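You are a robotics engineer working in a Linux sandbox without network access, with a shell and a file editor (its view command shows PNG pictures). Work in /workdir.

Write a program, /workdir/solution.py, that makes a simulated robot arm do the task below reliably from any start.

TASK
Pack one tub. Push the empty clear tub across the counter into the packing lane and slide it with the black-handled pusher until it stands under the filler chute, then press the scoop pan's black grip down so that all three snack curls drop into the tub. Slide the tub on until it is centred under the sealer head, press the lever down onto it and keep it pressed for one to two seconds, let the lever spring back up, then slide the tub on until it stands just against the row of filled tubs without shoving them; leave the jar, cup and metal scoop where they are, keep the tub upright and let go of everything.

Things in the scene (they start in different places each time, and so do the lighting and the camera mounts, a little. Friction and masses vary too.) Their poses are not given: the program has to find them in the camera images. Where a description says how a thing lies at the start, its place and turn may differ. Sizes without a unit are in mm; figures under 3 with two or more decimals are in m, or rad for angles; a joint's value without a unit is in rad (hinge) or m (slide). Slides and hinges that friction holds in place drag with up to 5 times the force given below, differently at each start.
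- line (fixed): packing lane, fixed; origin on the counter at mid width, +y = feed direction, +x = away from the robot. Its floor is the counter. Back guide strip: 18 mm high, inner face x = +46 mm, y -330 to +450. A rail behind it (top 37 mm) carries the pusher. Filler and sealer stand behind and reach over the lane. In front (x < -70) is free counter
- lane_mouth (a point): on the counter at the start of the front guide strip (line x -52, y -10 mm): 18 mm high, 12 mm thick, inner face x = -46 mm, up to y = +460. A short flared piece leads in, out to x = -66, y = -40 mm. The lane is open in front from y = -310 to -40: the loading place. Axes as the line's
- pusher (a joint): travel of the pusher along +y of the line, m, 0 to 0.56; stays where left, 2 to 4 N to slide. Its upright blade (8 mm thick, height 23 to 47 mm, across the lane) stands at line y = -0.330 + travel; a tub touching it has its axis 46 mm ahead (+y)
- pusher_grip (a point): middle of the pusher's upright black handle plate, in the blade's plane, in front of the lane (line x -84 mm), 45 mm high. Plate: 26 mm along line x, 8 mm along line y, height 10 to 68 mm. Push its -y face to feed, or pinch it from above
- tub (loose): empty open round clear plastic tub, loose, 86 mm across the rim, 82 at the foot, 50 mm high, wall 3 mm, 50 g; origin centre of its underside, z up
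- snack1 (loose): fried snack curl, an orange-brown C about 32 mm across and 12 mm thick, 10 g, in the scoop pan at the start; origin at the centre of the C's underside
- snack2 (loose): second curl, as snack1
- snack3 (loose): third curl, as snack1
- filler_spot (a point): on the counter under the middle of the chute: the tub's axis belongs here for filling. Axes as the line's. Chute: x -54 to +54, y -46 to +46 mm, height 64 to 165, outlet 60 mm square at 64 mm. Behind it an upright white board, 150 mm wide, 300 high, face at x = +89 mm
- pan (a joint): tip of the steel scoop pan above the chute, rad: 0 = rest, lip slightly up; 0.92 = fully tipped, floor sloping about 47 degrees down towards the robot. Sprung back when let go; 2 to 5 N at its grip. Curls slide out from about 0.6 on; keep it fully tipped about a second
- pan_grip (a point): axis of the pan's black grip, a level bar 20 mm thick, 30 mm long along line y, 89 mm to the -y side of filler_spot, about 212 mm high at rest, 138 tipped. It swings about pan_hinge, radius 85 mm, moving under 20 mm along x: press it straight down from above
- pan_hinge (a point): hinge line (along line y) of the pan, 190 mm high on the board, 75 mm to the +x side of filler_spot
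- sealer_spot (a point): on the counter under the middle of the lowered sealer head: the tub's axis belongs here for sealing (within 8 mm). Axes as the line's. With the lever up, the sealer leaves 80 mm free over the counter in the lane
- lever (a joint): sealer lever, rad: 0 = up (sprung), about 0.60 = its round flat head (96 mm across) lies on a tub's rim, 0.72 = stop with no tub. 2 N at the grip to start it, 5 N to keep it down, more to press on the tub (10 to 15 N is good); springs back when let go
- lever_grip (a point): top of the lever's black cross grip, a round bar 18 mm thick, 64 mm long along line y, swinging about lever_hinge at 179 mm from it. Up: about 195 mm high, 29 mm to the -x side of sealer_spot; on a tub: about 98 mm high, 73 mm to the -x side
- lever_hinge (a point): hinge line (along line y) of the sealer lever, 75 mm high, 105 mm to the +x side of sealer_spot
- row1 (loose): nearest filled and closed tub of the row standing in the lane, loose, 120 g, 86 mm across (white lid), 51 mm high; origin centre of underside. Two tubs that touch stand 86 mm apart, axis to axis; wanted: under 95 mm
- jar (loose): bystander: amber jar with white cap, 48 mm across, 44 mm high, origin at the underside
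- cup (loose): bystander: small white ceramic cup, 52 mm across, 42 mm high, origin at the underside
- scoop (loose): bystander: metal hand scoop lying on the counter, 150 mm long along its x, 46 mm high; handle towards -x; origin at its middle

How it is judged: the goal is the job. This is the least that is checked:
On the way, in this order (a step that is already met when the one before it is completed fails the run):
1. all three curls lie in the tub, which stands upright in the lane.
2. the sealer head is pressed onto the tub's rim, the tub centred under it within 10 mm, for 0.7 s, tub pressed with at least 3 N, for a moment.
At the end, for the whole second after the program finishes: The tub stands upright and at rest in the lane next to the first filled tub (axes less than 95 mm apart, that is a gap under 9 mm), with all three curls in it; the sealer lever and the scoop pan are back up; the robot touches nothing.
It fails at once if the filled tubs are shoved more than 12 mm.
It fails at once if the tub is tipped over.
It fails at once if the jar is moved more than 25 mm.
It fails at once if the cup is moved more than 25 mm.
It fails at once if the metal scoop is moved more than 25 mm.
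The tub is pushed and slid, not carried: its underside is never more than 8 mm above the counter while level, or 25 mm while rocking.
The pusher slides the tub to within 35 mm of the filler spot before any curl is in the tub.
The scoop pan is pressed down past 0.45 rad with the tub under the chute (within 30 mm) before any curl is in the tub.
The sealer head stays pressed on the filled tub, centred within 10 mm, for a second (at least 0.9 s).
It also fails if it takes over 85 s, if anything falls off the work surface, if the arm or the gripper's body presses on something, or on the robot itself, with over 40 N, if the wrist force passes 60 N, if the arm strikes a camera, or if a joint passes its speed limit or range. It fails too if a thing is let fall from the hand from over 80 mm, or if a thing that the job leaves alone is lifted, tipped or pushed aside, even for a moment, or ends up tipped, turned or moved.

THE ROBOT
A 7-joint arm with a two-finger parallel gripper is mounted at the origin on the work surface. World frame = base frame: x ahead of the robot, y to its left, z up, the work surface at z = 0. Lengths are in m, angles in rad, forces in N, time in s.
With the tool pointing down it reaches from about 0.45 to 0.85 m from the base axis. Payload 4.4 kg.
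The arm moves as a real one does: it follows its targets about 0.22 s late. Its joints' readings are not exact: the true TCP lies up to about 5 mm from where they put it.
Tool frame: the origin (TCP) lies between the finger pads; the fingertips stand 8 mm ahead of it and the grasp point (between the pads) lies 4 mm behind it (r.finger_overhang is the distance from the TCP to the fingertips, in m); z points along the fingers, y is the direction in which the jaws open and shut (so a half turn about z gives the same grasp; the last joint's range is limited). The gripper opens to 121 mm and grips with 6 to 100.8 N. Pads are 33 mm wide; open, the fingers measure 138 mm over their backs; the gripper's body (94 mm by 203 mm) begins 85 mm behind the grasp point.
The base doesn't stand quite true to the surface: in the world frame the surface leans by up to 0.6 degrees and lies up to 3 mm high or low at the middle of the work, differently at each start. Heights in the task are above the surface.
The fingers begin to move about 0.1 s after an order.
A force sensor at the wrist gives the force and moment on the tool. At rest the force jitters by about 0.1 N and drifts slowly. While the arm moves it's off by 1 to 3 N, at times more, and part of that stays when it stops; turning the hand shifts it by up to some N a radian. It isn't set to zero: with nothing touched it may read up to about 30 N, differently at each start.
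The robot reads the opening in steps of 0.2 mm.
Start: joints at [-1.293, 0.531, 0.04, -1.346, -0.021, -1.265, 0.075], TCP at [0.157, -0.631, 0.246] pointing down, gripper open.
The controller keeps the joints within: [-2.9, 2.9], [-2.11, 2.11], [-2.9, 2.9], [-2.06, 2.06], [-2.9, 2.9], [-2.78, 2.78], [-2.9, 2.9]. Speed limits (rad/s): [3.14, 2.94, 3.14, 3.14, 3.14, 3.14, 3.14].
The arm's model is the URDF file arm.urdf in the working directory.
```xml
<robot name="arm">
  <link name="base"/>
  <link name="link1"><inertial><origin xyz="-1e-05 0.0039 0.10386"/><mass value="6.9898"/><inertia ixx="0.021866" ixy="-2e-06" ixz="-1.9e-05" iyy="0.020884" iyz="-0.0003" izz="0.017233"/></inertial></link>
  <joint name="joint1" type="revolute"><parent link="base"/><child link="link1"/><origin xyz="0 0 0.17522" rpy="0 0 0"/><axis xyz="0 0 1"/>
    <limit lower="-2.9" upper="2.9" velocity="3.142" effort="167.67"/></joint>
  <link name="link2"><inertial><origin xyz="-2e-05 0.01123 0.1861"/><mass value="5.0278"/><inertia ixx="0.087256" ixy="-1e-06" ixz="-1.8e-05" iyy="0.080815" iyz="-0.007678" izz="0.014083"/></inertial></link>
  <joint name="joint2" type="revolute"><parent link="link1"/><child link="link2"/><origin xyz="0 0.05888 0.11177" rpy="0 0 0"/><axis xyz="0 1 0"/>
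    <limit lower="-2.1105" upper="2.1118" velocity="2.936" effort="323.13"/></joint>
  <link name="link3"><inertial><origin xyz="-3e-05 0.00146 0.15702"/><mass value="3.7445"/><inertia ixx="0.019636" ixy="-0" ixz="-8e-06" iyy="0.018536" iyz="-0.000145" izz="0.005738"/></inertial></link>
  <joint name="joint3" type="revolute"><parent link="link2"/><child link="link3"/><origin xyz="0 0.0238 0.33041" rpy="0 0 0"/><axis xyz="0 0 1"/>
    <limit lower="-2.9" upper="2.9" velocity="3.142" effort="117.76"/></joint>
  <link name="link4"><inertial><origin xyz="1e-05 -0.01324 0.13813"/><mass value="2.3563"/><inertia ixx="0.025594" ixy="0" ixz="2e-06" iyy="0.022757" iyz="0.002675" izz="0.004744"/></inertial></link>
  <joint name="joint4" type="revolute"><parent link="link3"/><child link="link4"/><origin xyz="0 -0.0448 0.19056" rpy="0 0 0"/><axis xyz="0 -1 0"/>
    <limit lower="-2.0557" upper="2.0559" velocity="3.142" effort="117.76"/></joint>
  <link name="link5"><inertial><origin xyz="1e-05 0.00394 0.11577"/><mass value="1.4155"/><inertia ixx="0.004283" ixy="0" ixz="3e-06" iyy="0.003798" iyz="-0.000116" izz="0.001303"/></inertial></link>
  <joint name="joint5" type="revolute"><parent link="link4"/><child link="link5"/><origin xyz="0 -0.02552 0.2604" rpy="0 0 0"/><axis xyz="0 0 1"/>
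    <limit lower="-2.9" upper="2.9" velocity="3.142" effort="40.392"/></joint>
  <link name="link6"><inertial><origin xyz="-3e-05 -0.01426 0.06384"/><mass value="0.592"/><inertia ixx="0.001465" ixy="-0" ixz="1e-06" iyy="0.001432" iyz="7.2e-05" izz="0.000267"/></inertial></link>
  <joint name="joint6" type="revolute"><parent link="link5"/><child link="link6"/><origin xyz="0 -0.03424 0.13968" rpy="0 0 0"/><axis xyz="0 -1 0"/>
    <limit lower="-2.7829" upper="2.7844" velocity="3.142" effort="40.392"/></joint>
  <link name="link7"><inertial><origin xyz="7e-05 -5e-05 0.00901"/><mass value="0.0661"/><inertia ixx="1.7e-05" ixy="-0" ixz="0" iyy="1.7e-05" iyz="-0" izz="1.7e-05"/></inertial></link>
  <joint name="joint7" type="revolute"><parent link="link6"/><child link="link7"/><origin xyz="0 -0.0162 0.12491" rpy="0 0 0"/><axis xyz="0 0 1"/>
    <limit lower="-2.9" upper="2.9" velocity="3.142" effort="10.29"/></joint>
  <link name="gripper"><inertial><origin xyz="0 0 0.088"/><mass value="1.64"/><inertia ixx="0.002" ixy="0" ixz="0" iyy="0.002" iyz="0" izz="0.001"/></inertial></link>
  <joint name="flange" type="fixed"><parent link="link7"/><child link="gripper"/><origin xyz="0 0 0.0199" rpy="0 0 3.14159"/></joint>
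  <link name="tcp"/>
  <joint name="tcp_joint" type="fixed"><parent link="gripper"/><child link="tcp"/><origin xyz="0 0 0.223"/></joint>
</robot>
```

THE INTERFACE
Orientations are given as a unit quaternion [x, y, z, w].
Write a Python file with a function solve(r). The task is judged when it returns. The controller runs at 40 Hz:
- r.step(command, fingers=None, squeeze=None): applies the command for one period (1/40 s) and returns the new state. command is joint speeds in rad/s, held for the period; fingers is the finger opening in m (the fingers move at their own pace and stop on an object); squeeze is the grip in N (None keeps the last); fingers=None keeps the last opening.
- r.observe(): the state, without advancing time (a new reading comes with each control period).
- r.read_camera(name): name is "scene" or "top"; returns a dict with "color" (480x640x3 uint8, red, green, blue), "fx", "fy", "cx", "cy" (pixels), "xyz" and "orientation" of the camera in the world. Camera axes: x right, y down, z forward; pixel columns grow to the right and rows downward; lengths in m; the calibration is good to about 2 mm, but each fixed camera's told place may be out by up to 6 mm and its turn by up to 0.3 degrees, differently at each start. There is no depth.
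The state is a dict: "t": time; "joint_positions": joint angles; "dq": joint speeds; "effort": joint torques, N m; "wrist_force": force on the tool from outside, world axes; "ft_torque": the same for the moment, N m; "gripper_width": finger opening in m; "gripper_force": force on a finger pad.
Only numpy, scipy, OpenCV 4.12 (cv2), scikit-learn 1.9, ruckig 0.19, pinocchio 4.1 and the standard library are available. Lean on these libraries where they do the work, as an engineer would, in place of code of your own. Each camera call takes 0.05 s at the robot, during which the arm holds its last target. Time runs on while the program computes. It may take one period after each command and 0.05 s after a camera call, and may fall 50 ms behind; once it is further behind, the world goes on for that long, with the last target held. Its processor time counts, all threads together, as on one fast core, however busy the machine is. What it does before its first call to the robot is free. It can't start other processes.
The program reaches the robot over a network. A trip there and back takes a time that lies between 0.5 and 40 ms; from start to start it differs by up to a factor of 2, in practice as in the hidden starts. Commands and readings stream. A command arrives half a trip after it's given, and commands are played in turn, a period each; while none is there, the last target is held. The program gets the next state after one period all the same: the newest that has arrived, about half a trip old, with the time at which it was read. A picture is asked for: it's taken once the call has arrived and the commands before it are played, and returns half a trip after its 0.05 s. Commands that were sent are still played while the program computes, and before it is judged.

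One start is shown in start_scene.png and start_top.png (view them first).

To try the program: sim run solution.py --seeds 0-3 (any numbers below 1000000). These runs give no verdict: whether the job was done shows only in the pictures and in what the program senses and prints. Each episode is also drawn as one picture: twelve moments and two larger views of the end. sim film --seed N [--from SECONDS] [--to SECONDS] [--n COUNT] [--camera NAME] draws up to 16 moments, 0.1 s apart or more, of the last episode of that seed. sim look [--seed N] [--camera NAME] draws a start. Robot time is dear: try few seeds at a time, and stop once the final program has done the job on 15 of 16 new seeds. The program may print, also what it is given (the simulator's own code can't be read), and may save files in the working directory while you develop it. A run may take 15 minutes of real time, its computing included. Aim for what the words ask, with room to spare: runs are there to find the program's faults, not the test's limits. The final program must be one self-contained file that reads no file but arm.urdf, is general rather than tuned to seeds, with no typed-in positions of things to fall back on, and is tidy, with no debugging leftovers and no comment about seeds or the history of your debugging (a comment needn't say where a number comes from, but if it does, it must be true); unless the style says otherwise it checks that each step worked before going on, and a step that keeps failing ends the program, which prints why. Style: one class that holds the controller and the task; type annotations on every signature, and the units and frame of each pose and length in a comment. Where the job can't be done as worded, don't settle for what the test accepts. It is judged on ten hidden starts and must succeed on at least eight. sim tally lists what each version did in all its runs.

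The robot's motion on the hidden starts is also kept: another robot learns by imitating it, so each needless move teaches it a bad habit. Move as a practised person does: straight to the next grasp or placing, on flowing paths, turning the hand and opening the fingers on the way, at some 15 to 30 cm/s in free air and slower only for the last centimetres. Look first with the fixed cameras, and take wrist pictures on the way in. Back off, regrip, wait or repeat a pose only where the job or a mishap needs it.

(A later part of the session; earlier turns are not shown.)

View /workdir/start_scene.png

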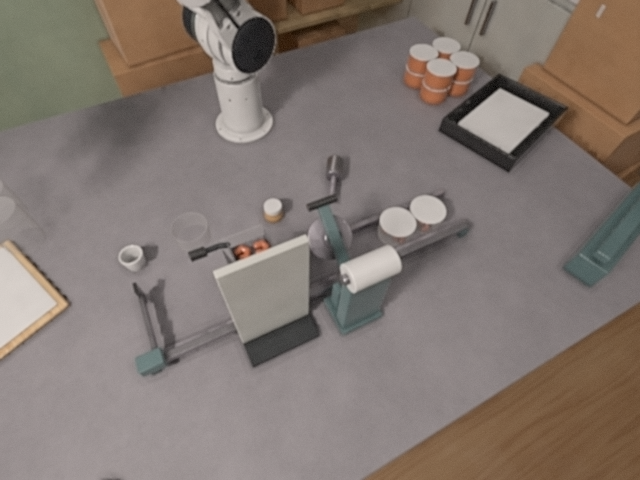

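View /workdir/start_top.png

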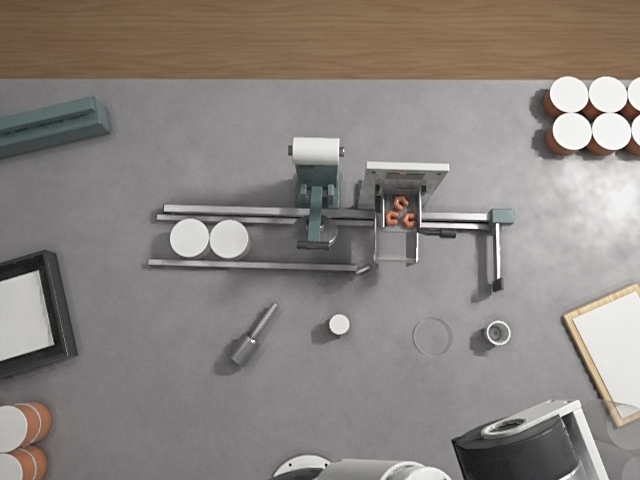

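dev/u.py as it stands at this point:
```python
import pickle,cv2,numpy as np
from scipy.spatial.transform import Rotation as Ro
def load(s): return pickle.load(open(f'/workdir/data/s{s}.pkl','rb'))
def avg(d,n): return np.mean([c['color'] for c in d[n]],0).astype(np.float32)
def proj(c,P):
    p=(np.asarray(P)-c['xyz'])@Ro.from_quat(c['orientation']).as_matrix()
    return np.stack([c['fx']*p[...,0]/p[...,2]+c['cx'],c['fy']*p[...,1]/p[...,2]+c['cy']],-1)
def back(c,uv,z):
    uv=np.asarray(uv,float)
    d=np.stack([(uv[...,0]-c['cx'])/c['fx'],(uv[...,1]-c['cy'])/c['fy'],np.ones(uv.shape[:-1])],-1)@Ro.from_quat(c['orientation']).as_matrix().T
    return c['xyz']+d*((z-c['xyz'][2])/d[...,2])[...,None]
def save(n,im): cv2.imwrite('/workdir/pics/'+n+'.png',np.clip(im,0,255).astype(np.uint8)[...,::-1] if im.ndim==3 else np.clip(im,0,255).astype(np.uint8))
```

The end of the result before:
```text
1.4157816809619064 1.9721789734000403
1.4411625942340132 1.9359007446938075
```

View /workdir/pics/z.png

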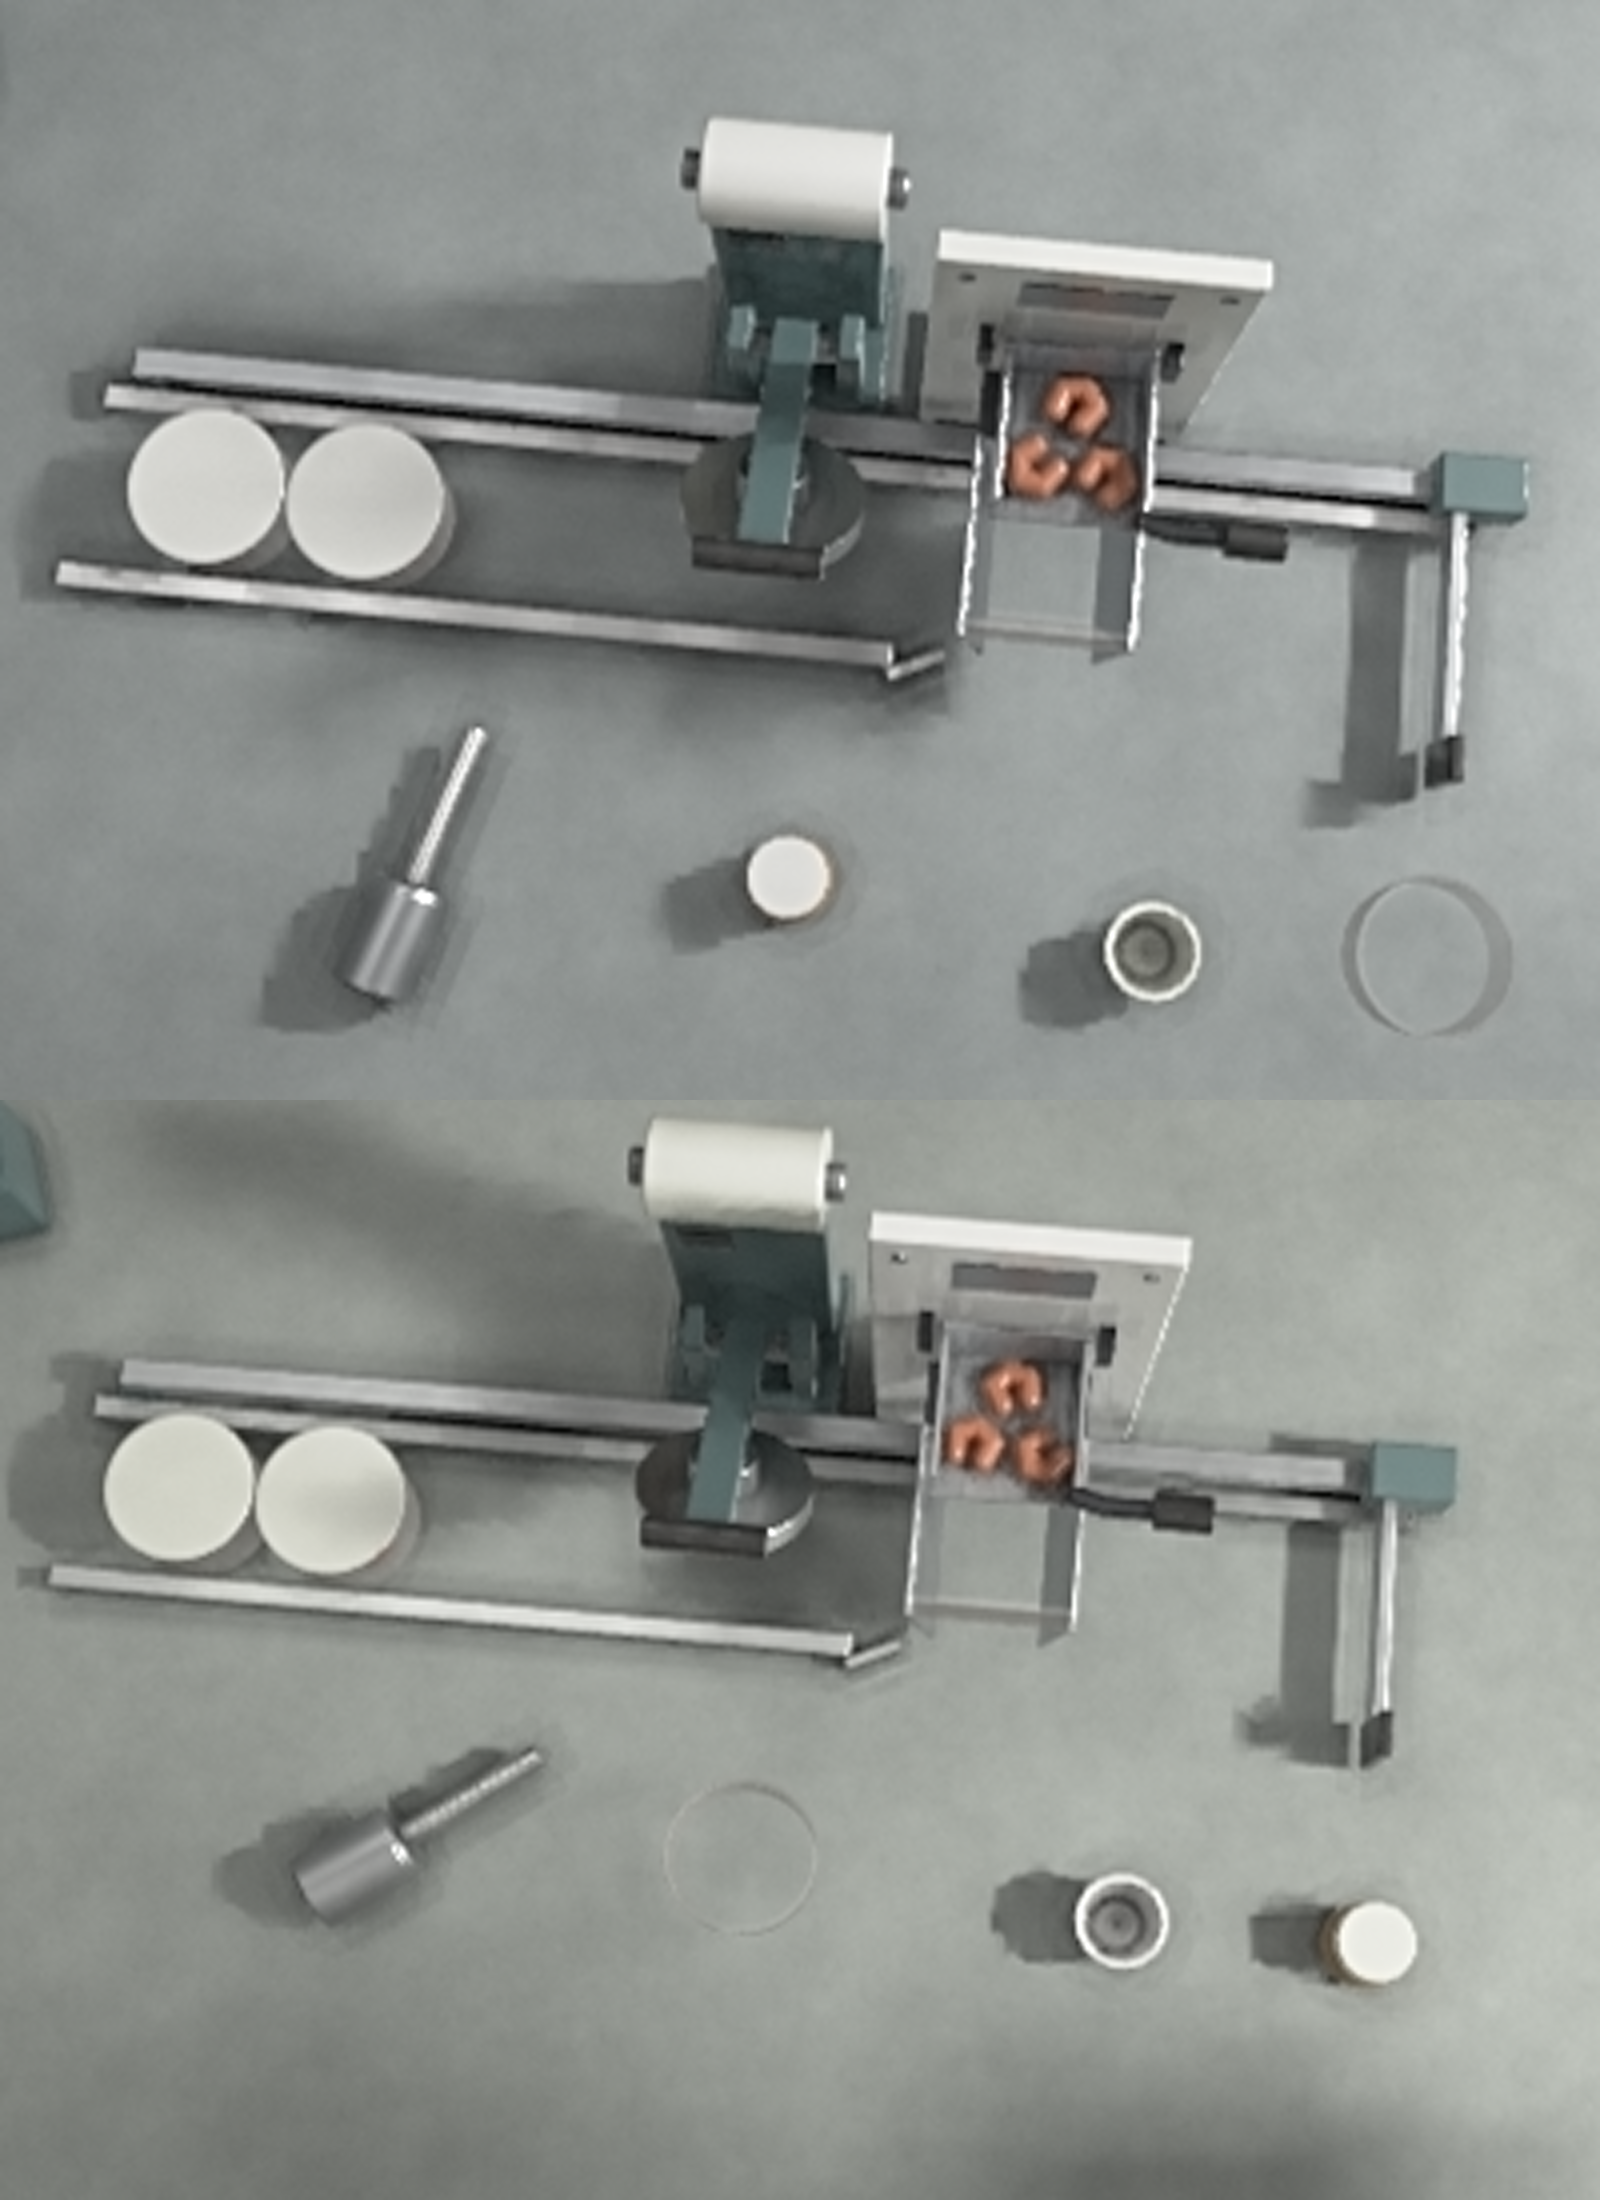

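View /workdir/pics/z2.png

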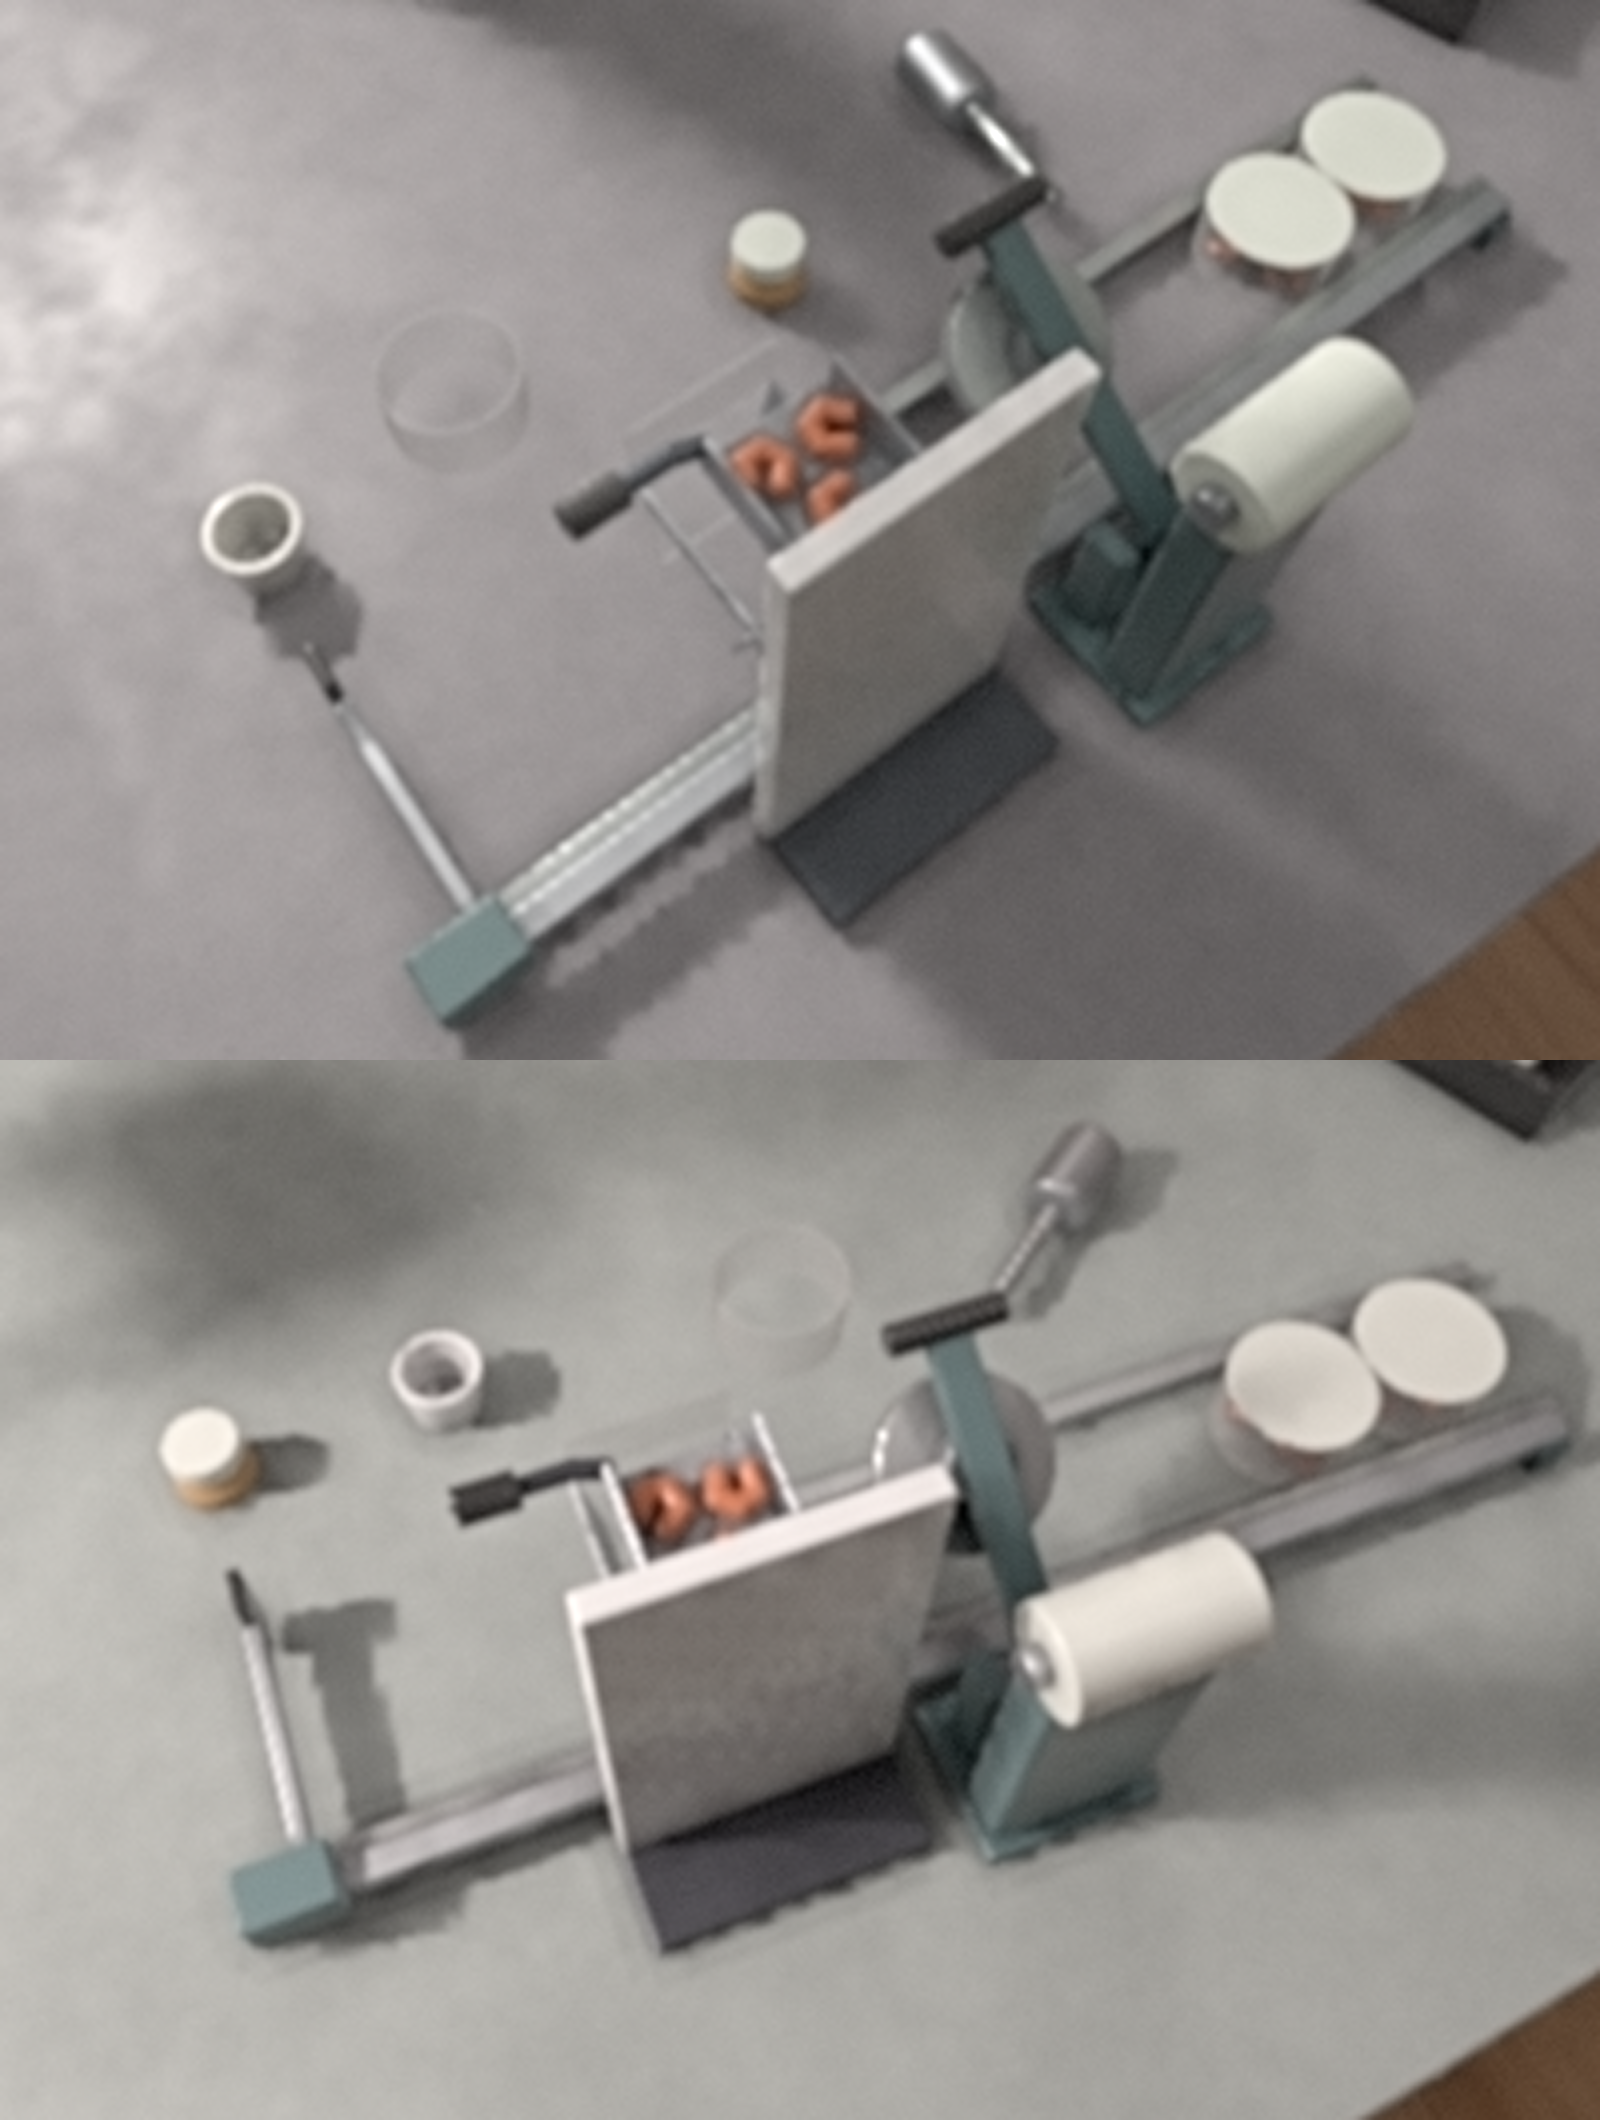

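```bash
cd /workdir; cat > dev/grip.py <<'E'
import numpy as np, pickle, pinocchio as pin
from scipy.spatial.transform import Rotation as Ro
m=pin.buildModelFromUrdf('arm.urdf');D=m.createData();F=m.getFrameId('tcp')
def fk(q):
    pin.framesForwardKinematics(m,D,q);return D.oMf[F].copy()
def ik(q,p,R):
    q=q.copy()
    for i in range(300):
        T=fk(q);e=np.r_[p-T.translation,pin.log3(R@T.rotation.T)]
        J=pin.computeFrameJacobian(m,D,q,F,pin.LOCAL_WORLD_ALIGNED)
        q+=0.2*J.T@np.linalg.solve(J@J.T+1e-4*np.eye(6),e)
    return q
def solve(r):
    s=r.observe();q=s['joint_positions'].copy();T=fk(q);print(T)
    log=[];shots=[]
    def go(q1,dur,f=None):
        nonlocal q
        n=int(dur*40);q0=q.copy()
        for i in range(1,n+31):
            u=min(i/n,1);qn=q0+(q1-q0)*(10*u**3-15*u**4+6*u**5)
            s=r.step((qn-q)*40,fingers=f);q=qn;log.append((q.copy(),s))
        shots.append(dict(s=s,top=r.read_camera('top'),scene=r.read_camera('scene')))
    R0=T.rotation
    def Rz(a): return Ro.from_euler('z',a).as_matrix()
    Rd=np.diag([1.,-1,-1]);
    if np.trace(Rd.T@R0)<np.trace((Rz(np.pi)@Rd).T@R0): Rd=Rz(np.pi)@Rd
    print(Rd)
    R=Ro.from_euler('y',-0.9).as_matrix()@Rd
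    q1=ik(q,np.array([0.72,-0.33,0.50]),R);print(q1)
    go(q1,3);go(q1,0.3,0.05);go(q1,0.3,0.0)
    q2=q1.copy();q2[6]+=np.pi/2*(-np.sign(q1[6]));go(q2,1.5)
    pickle.dump((log,shots),open('data/grip.pkl','wb'))
E
sim run dev/grip.py --seeds 0; cd dev; python3 -c "
from u import *
log,sh=pickle.load(open('../data/grip.pkl','rb'))
save('z',np.vstack([np.hstack([s['top']['color'],s['scene']['color']]) for s in sh]))
c=load(0)['top'][0]
print(back(c,[[201,235],[161,231],[471,300],[468,349]],0.05))
c=load(2)['top'][0]
print(back(c,[[180,190],[141,187],[449,256],[288,279]],0.05))
c=load(9)['top'][0]
print(back(c,[[157,246],[118,250],[435,254],[438,303]],0.05))
"; ls ../pics
```

View /workdir/pics/z.png

```text
seed 0: ran (9.82 s)
  peaks (forces smoothed over 0.04 s; joint_speed as a share of its limit): {'wrist_N': 0.79, 'joint_speed': 0.6}
  printed:
      R =
        0.241514    -0.970397 -6.15176e-05
       -0.970397    -0.241514  0.000718404
    -0.000711995 -0.000113808           -1
      p =  0.156913 -0.630433  0.246207
    
    [[ 1.  0.  0.]
     [ 0. -1.  0.]
     [ 0.  0. -1.]]
    [-0.97915205  0.2196444   0.50305114 -1.45902508  0.46324368 -0.73236114
     -0.75512941]
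seed 0 drawn, picture: /workdir/pics/film_29_0.png
1 run
[[ 0.56596551  0.23413621  0.05      ]
 [ 0.57570838  0.32300859  0.05      ]
 [ 0.41832122 -0.35336404  0.05      ]
 [ 0.31481262 -0.34117041  0.05      ]]
[[ 0.66449342  0.2908872   0.05      ]
 [ 0.66998243  0.37963561  0.05      ]
 [ 0.52153049 -0.32008324  0.05      ]
 [ 0.46431371  0.0399585   0.05      ]]
[[ 0.56547472  0.34530669  0.05      ]
 [ 0.56049918  0.43243766  0.05      ]
 [ 0.51776896 -0.27565343  0.05      ]
 [ 0.40862086 -0.27301069  0.05      ]]
film_29_0.png
look_1.png
m_scene.png
m_top.png
z.png
z2.png
```

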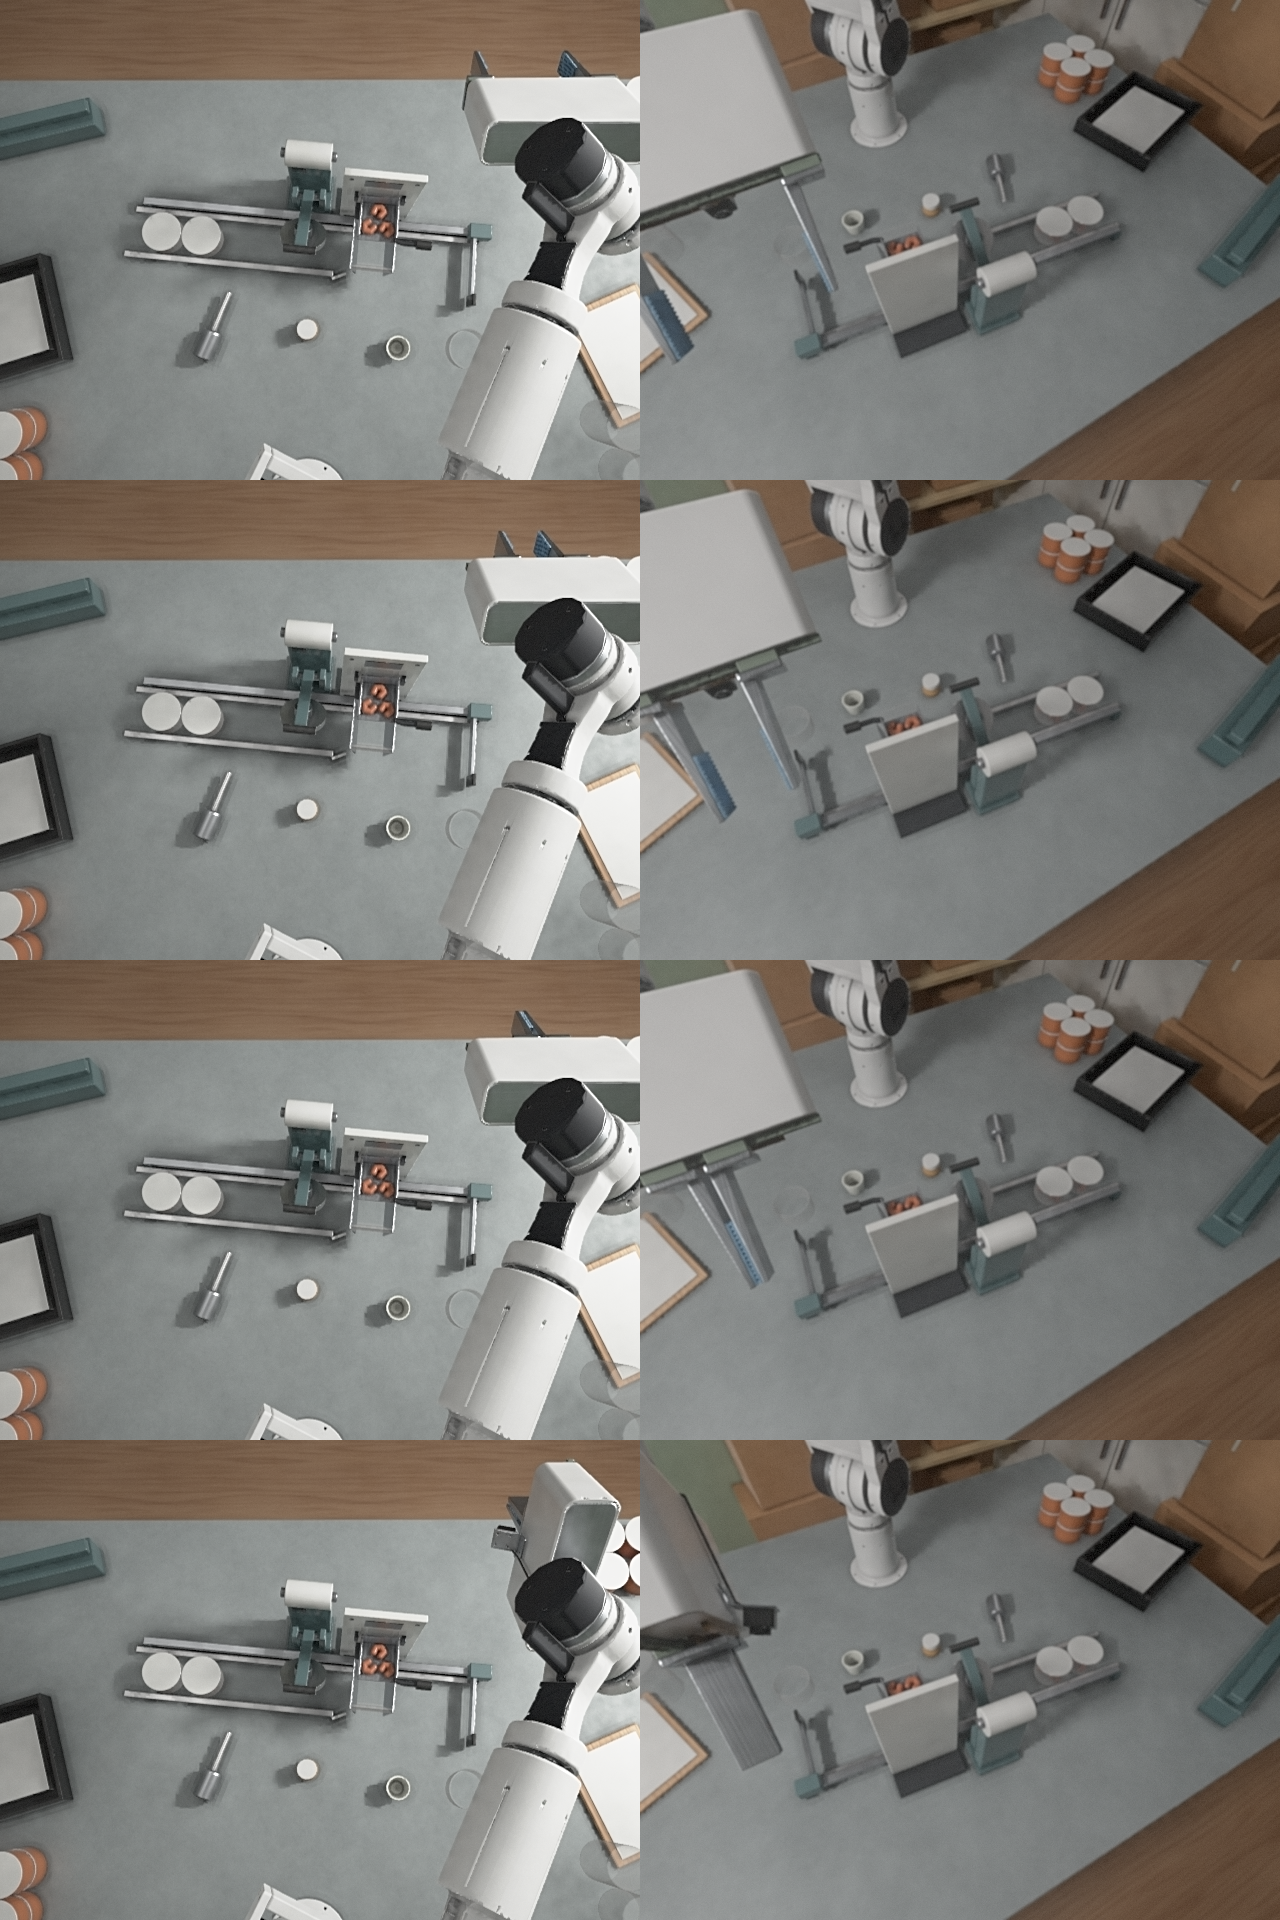

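```bash
cd /workdir; cat > dev/g2.py <<'E'
import sys; sys.path.insert(0,'dev')
from u import *
from grip import fk
log,sh=pickle.load(open('data/grip.pkl','rb'))
out=[]
def view(s,cam,ax,fix):
    T=fk(s['s']['joint_positions']); c=s[cam]
    print('cam in tool',T.actInv(c['xyz']))
    a,z=np.meshgrid(np.arange(-130,130,1/2.5),np.arange(-250,30,1/2.5))
    P=np.zeros(a.shape+(3,));P[...,ax]=a;P[...,1-ax]=fix;P[...,2]=z
    uv=proj(c,P/1000@T.rotation.T+T.translation).astype(np.float32)
    im=cv2.remap(c['color'],uv[...,0],uv[...,1],cv2.INTER_CUBIC)
    for v in range(-120,130,20):
        for w in range(-240,30,20): cv2.circle(im,(int((v+130)*2.5),int((w+250)*2.5)),1,(255,0,0) if v and w else (0,255,0),-1)
    return im
save('z',np.vstack([np.hstack([view(sh[2],'scene',1,16),view(sh[2],'scene',1,35),view(sh[2],'top',1,35)]),np.hstack([view(sh[3],'scene',0,0),view(sh[3],'top',0,0),view(sh[3],'top',0,-101)])]))
Q=np.array([l[0] for l in log]);M=np.array([l[1]['joint_positions'] for l in log]);t=np.array([l[1]['t'] for l in log])
for k in range(6,14): print(k,np.abs(Q[:150-k]-M[k:150]).max(0).round(4))
print((Q-M)[118:150:3].round(4)); print(t[:5],t[148:153])
print(np.array([l[1]['wrist_force'] for l in log])[::12].round(1))
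E
python3 dev/g2.py
```

View /workdir/pics/z.png

```text
cam in tool [ 0.37317894 -0.08228377 -0.05202554]
cam in tool [ 0.37317894 -0.08228377 -0.05202554]
cam in tool [ 0.34959401 -0.28140474 -0.79020709]
cam in tool [-0.08227748 -0.37318596 -0.05203277]
cam in tool [-0.28140209 -0.34960012 -0.79021331]
cam in tool [-0.28140209 -0.34960012 -0.79021331]
6 [0.011  0.011  0.0168 0.005  0.018  0.0198 0.0309]
7 [0.0062 0.0062 0.0096 0.0032 0.0105 0.0117 0.0182]
8 [0.0014 0.0014 0.0027 0.0016 0.0035 0.0042 0.0065]
9 [0.0038 0.0037 0.0053 0.0009 0.0054 0.006  0.0095]
10 [0.0086 0.0085 0.0123 0.0022 0.0125 0.0138 0.0216]
11 [0.0135 0.0133 0.0194 0.0039 0.02   0.022  0.0343]
12 [0.0183 0.0182 0.0266 0.0056 0.0275 0.0302 0.0471]
13 [0.0232 0.023  0.0337 0.0074 0.0349 0.0384 0.0599]
[[ 0.0023 -0.0023  0.0034 -0.0015  0.0036  0.0038 -0.006 ]
 [ 0.0014 -0.0013  0.0019 -0.0011  0.002   0.002  -0.0031]
 [ 0.0008 -0.0008  0.0012 -0.0009  0.0011  0.001  -0.0015]
 [ 0.0006 -0.0005  0.0008 -0.0008  0.0007  0.0005 -0.0007]
 [ 0.0005 -0.0004  0.0006 -0.0007  0.0004  0.0002 -0.0003]
 [ 0.0004 -0.0003  0.0004 -0.0007  0.0003  0.0001 -0.0001]
 [ 0.0003 -0.0002  0.0003 -0.0007  0.0002  0.     -0.    ]
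 [ 0.0002 -0.0002  0.0002 -0.0007  0.0002  0.     -0.    ]
 [ 0.0001 -0.0001  0.0002 -0.0007  0.0002 -0.      0.    ]
 [ 0.0001 -0.0001  0.0001 -0.0007  0.0002 -0.      0.    ]
 [ 0.0001 -0.      0.0001 -0.0007  0.0001 -0.      0.    ]]
[0.025 0.05  0.075 0.1   0.125] [3.725  3.75   3.8833 3.9083 3.9333]
[[  8.5  16.6 -27.8]
 [  8.2  16.8 -27.8]
 [  7.2  16.9 -28.4]
 [  7.5  16.1 -29. ]
 [  8.1  16.5 -28.2]
 [  7.2  17.  -27.9]
 [  8.2  16.6 -28. ]
 [  7.5  16.8 -27.7]
 [  8.3  16.9 -28.9]
 [  8.6  17.2 -29.2]
 [  8.   16.1 -27.9]
 [  8.   16.  -28.4]
 [  7.8  16.2 -28.5]
 [  7.7  16.2 -28.4]
 [  7.8  16.2 -28.4]
 [  7.9  16.3 -28.4]
 [  7.8  16.2 -28.5]
 [  7.8  16.1 -28.3]
 [  7.8  16.2 -28.4]
 [  7.8  16.4 -28.5]
 [  7.9  16.1 -28.5]
 [  8.1  16.  -28.2]
 [  8.   16.6 -27.9]
 [  8.4  17.  -28.6]
 [  8.6  17.2 -27.9]
 [  8.7  16.6 -27.5]
 [  8.5  16.5 -27.4]]
```

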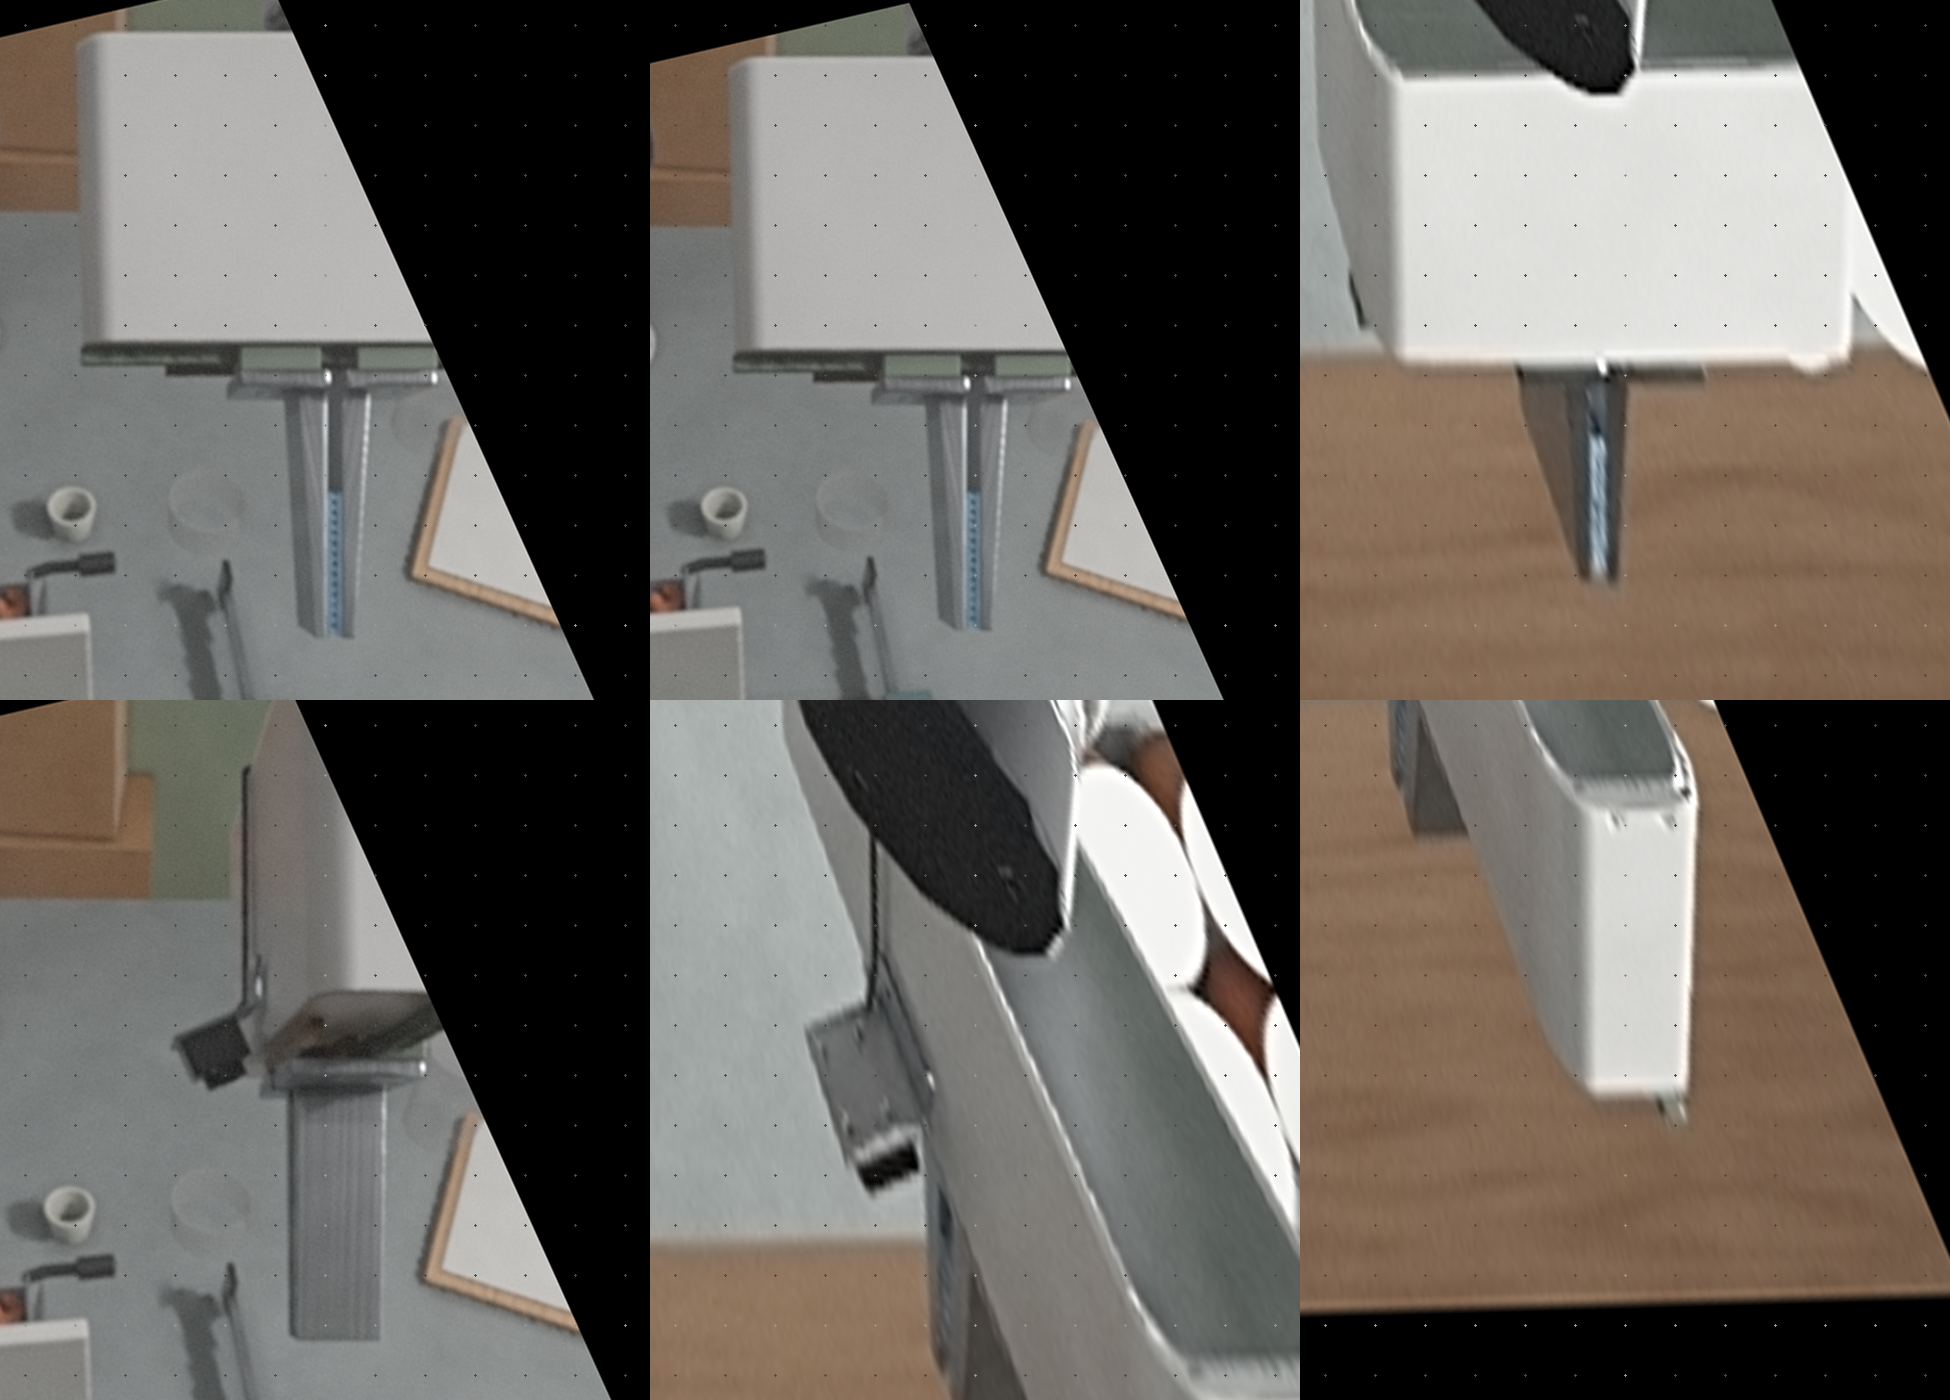

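```bash
cd /workdir; cat > dev/reach.py <<'E'
import sys; sys.path.insert(0,'dev')
from grip import *
from scipy.optimize import least_squares
Rd=np.diag([1.,-1,-1])
for z in (0.02,0.05):
 for sg in (1,-1):
  x=np.array([0,0.5,0,-0.5,0,0.47])
  for q3 in np.arange(0,1.7,0.2)*sg:
    def Q(x): return np.array([x[0],x[1],q3,-2.0,x[2],x[3],x[4]])
    def f(x):
        T=fk(Q(x));return np.r_[T.translation-[x[5],0,z],pin.log3(Rd@T.rotation.T)]
    s=least_squares(f,x);x=s.x;fk(Q(x));print(z,Q(x).round(2),x[5].round(3),'elbow',D.oMi[4].translation.round(2),round(s.cost,6))
E
python3 dev/reach.py
```

```text
0.02 [ 0.08  0.57  0.   -2.   -0.   -0.57  0.08] 0.499 elbow [0.28 0.06 0.72] 0.0
0.02 [-0.07  0.57  0.2  -2.   -0.19 -0.59  0.26] 0.52 elbow [0.29 0.02 0.72] 0.0
0.02 [-0.22  0.57  0.4  -2.   -0.36 -0.64  0.42] 0.54 elbow [ 0.3  -0.03  0.71] 0.0
0.02 [-0.37  0.6   0.6  -2.   -0.52 -0.7   0.56] 0.558 elbow [ 0.31 -0.07  0.7 ] 0.0
0.02 [-0.5   0.64  0.8  -2.   -0.66 -0.78  0.69] 0.574 elbow [ 0.32 -0.12  0.68] 0.0
0.02 [-0.63  0.71  1.   -2.   -0.79 -0.88  0.81] 0.587 elbow [ 0.33 -0.17  0.66] 0.0
0.02 [-0.74  0.81  1.2  -2.   -0.92 -1.02  0.92] 0.598 elbow [ 0.35 -0.22  0.62] 0.0
0.02 [-0.82  0.95  1.4  -2.   -1.04 -1.19  1.02] 0.605 elbow [ 0.36 -0.28  0.56] 0.0
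0.02 [-0.87  1.12  1.6  -2.   -1.15 -1.41  1.1 ] 0.61 elbow [ 0.38 -0.32  0.47] 0.0
0.02 [ 0.08  0.57 -0.   -2.   -0.   -0.57  0.08] 0.499 elbow [0.28 0.06 0.72] 0.0
0.02 [ 0.22  0.6  -0.2  -2.    0.21 -0.56 -0.12] 0.477 elbow [0.27 0.1  0.72] 0.0
0.02 [ 0.36  0.64 -0.4  -2.    0.43 -0.58 -0.33] 0.456 elbow [0.26 0.14 0.72] 0.0
0.02 [ 0.49  0.71 -0.6  -2.    0.66 -0.64 -0.55] 0.437 elbow [0.26 0.19 0.7 ] 0.0
0.02 [ 0.6   0.8  -0.8  -2.    0.88 -0.73 -0.75] 0.42 elbow [0.26 0.24 0.67] 0.0
0.02 [ 0.69  0.93 -1.   -2.    1.08 -0.87 -0.94] 0.409 elbow [0.27 0.3  0.63] 0.0
0.02 [ 0.74  1.1  -1.2  -2.    1.25 -1.07 -1.09] 0.401 elbow [0.29 0.35 0.56] 0.0
0.02 [ 0.74  1.3  -1.4  -2.    1.39 -1.31 -1.21] 0.398 elbow [0.31 0.39 0.47] 0.0
0.02 [ 0.7   1.51 -1.6  -2.    1.51 -1.57 -1.3 ] 0.398 elbow [0.34 0.4  0.36] 0.0
0.05 [ 0.08  0.51  0.   -2.   -0.   -0.63  0.08] 0.492 elbow [0.25 0.06 0.74] 0.0
0.05 [-0.07  0.51  0.2  -2.   -0.16 -0.65  0.23] 0.512 elbow [0.26 0.02 0.74] 0.0
0.05 [-0.22  0.51  0.4  -2.   -0.31 -0.69  0.37] 0.531 elbow [ 0.27 -0.02  0.73] 0.0
0.05 [-0.37  0.54  0.6  -2.   -0.44 -0.74  0.5 ] 0.549 elbow [ 0.29 -0.06  0.72] 0.0
0.05 [-0.51  0.58  0.8  -2.   -0.58 -0.8   0.63] 0.565 elbow [ 0.3  -0.11  0.71] 0.0
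0.05 [-0.63  0.64  1.   -2.   -0.7  -0.89  0.75] 0.578 elbow [ 0.31 -0.15  0.68] 0.0
0.05 [-0.74  0.73  1.2  -2.   -0.83 -1.01  0.87] 0.589 elbow [ 0.33 -0.21  0.65] 0.0
0.05 [-0.83  0.86  1.4  -2.   -0.95 -1.17  0.98] 0.598 elbow [ 0.34 -0.26  0.59] 0.0
0.05 [-0.89  1.03  1.6  -2.   -1.06 -1.38  1.07] 0.603 elbow [ 0.36 -0.31  0.52] 0.0
0.05 [ 0.08  0.51 -0.   -2.   -0.   -0.63  0.08] 0.492 elbow [0.25 0.06 0.74] 0.0
0.05 [ 0.23  0.53 -0.2  -2.    0.17 -0.62 -0.09] 0.472 elbow [0.24 0.1  0.74] 0.0
0.05 [ 0.37  0.57 -0.4  -2.    0.36 -0.64 -0.27] 0.452 elbow [0.23 0.14 0.73] 0.0
0.05 [ 0.51  0.64 -0.6  -2.    0.57 -0.68 -0.46] 0.433 elbow [0.23 0.18 0.72] 0.0
0.05 [ 0.62  0.72 -0.8  -2.    0.77 -0.75 -0.66] 0.416 elbow [0.23 0.23 0.7 ] 0.0
0.05 [ 0.71  0.85 -1.   -2.    0.97 -0.87 -0.85] 0.403 elbow [0.24 0.28 0.66] 0.0
0.05 [ 0.76  1.01 -1.2  -2.    1.15 -1.05 -1.02] 0.395 elbow [0.26 0.34 0.6 ] 0.0
0.05 [ 0.76  1.21 -1.4  -2.    1.31 -1.28 -1.17] 0.391 elbow [0.29 0.38 0.51] 0.0
0.05 [ 0.72  1.43 -1.6  -2.    1.43 -1.54 -1.28] 0.391 elbow [0.33 0.4  0.41] 0.0
```

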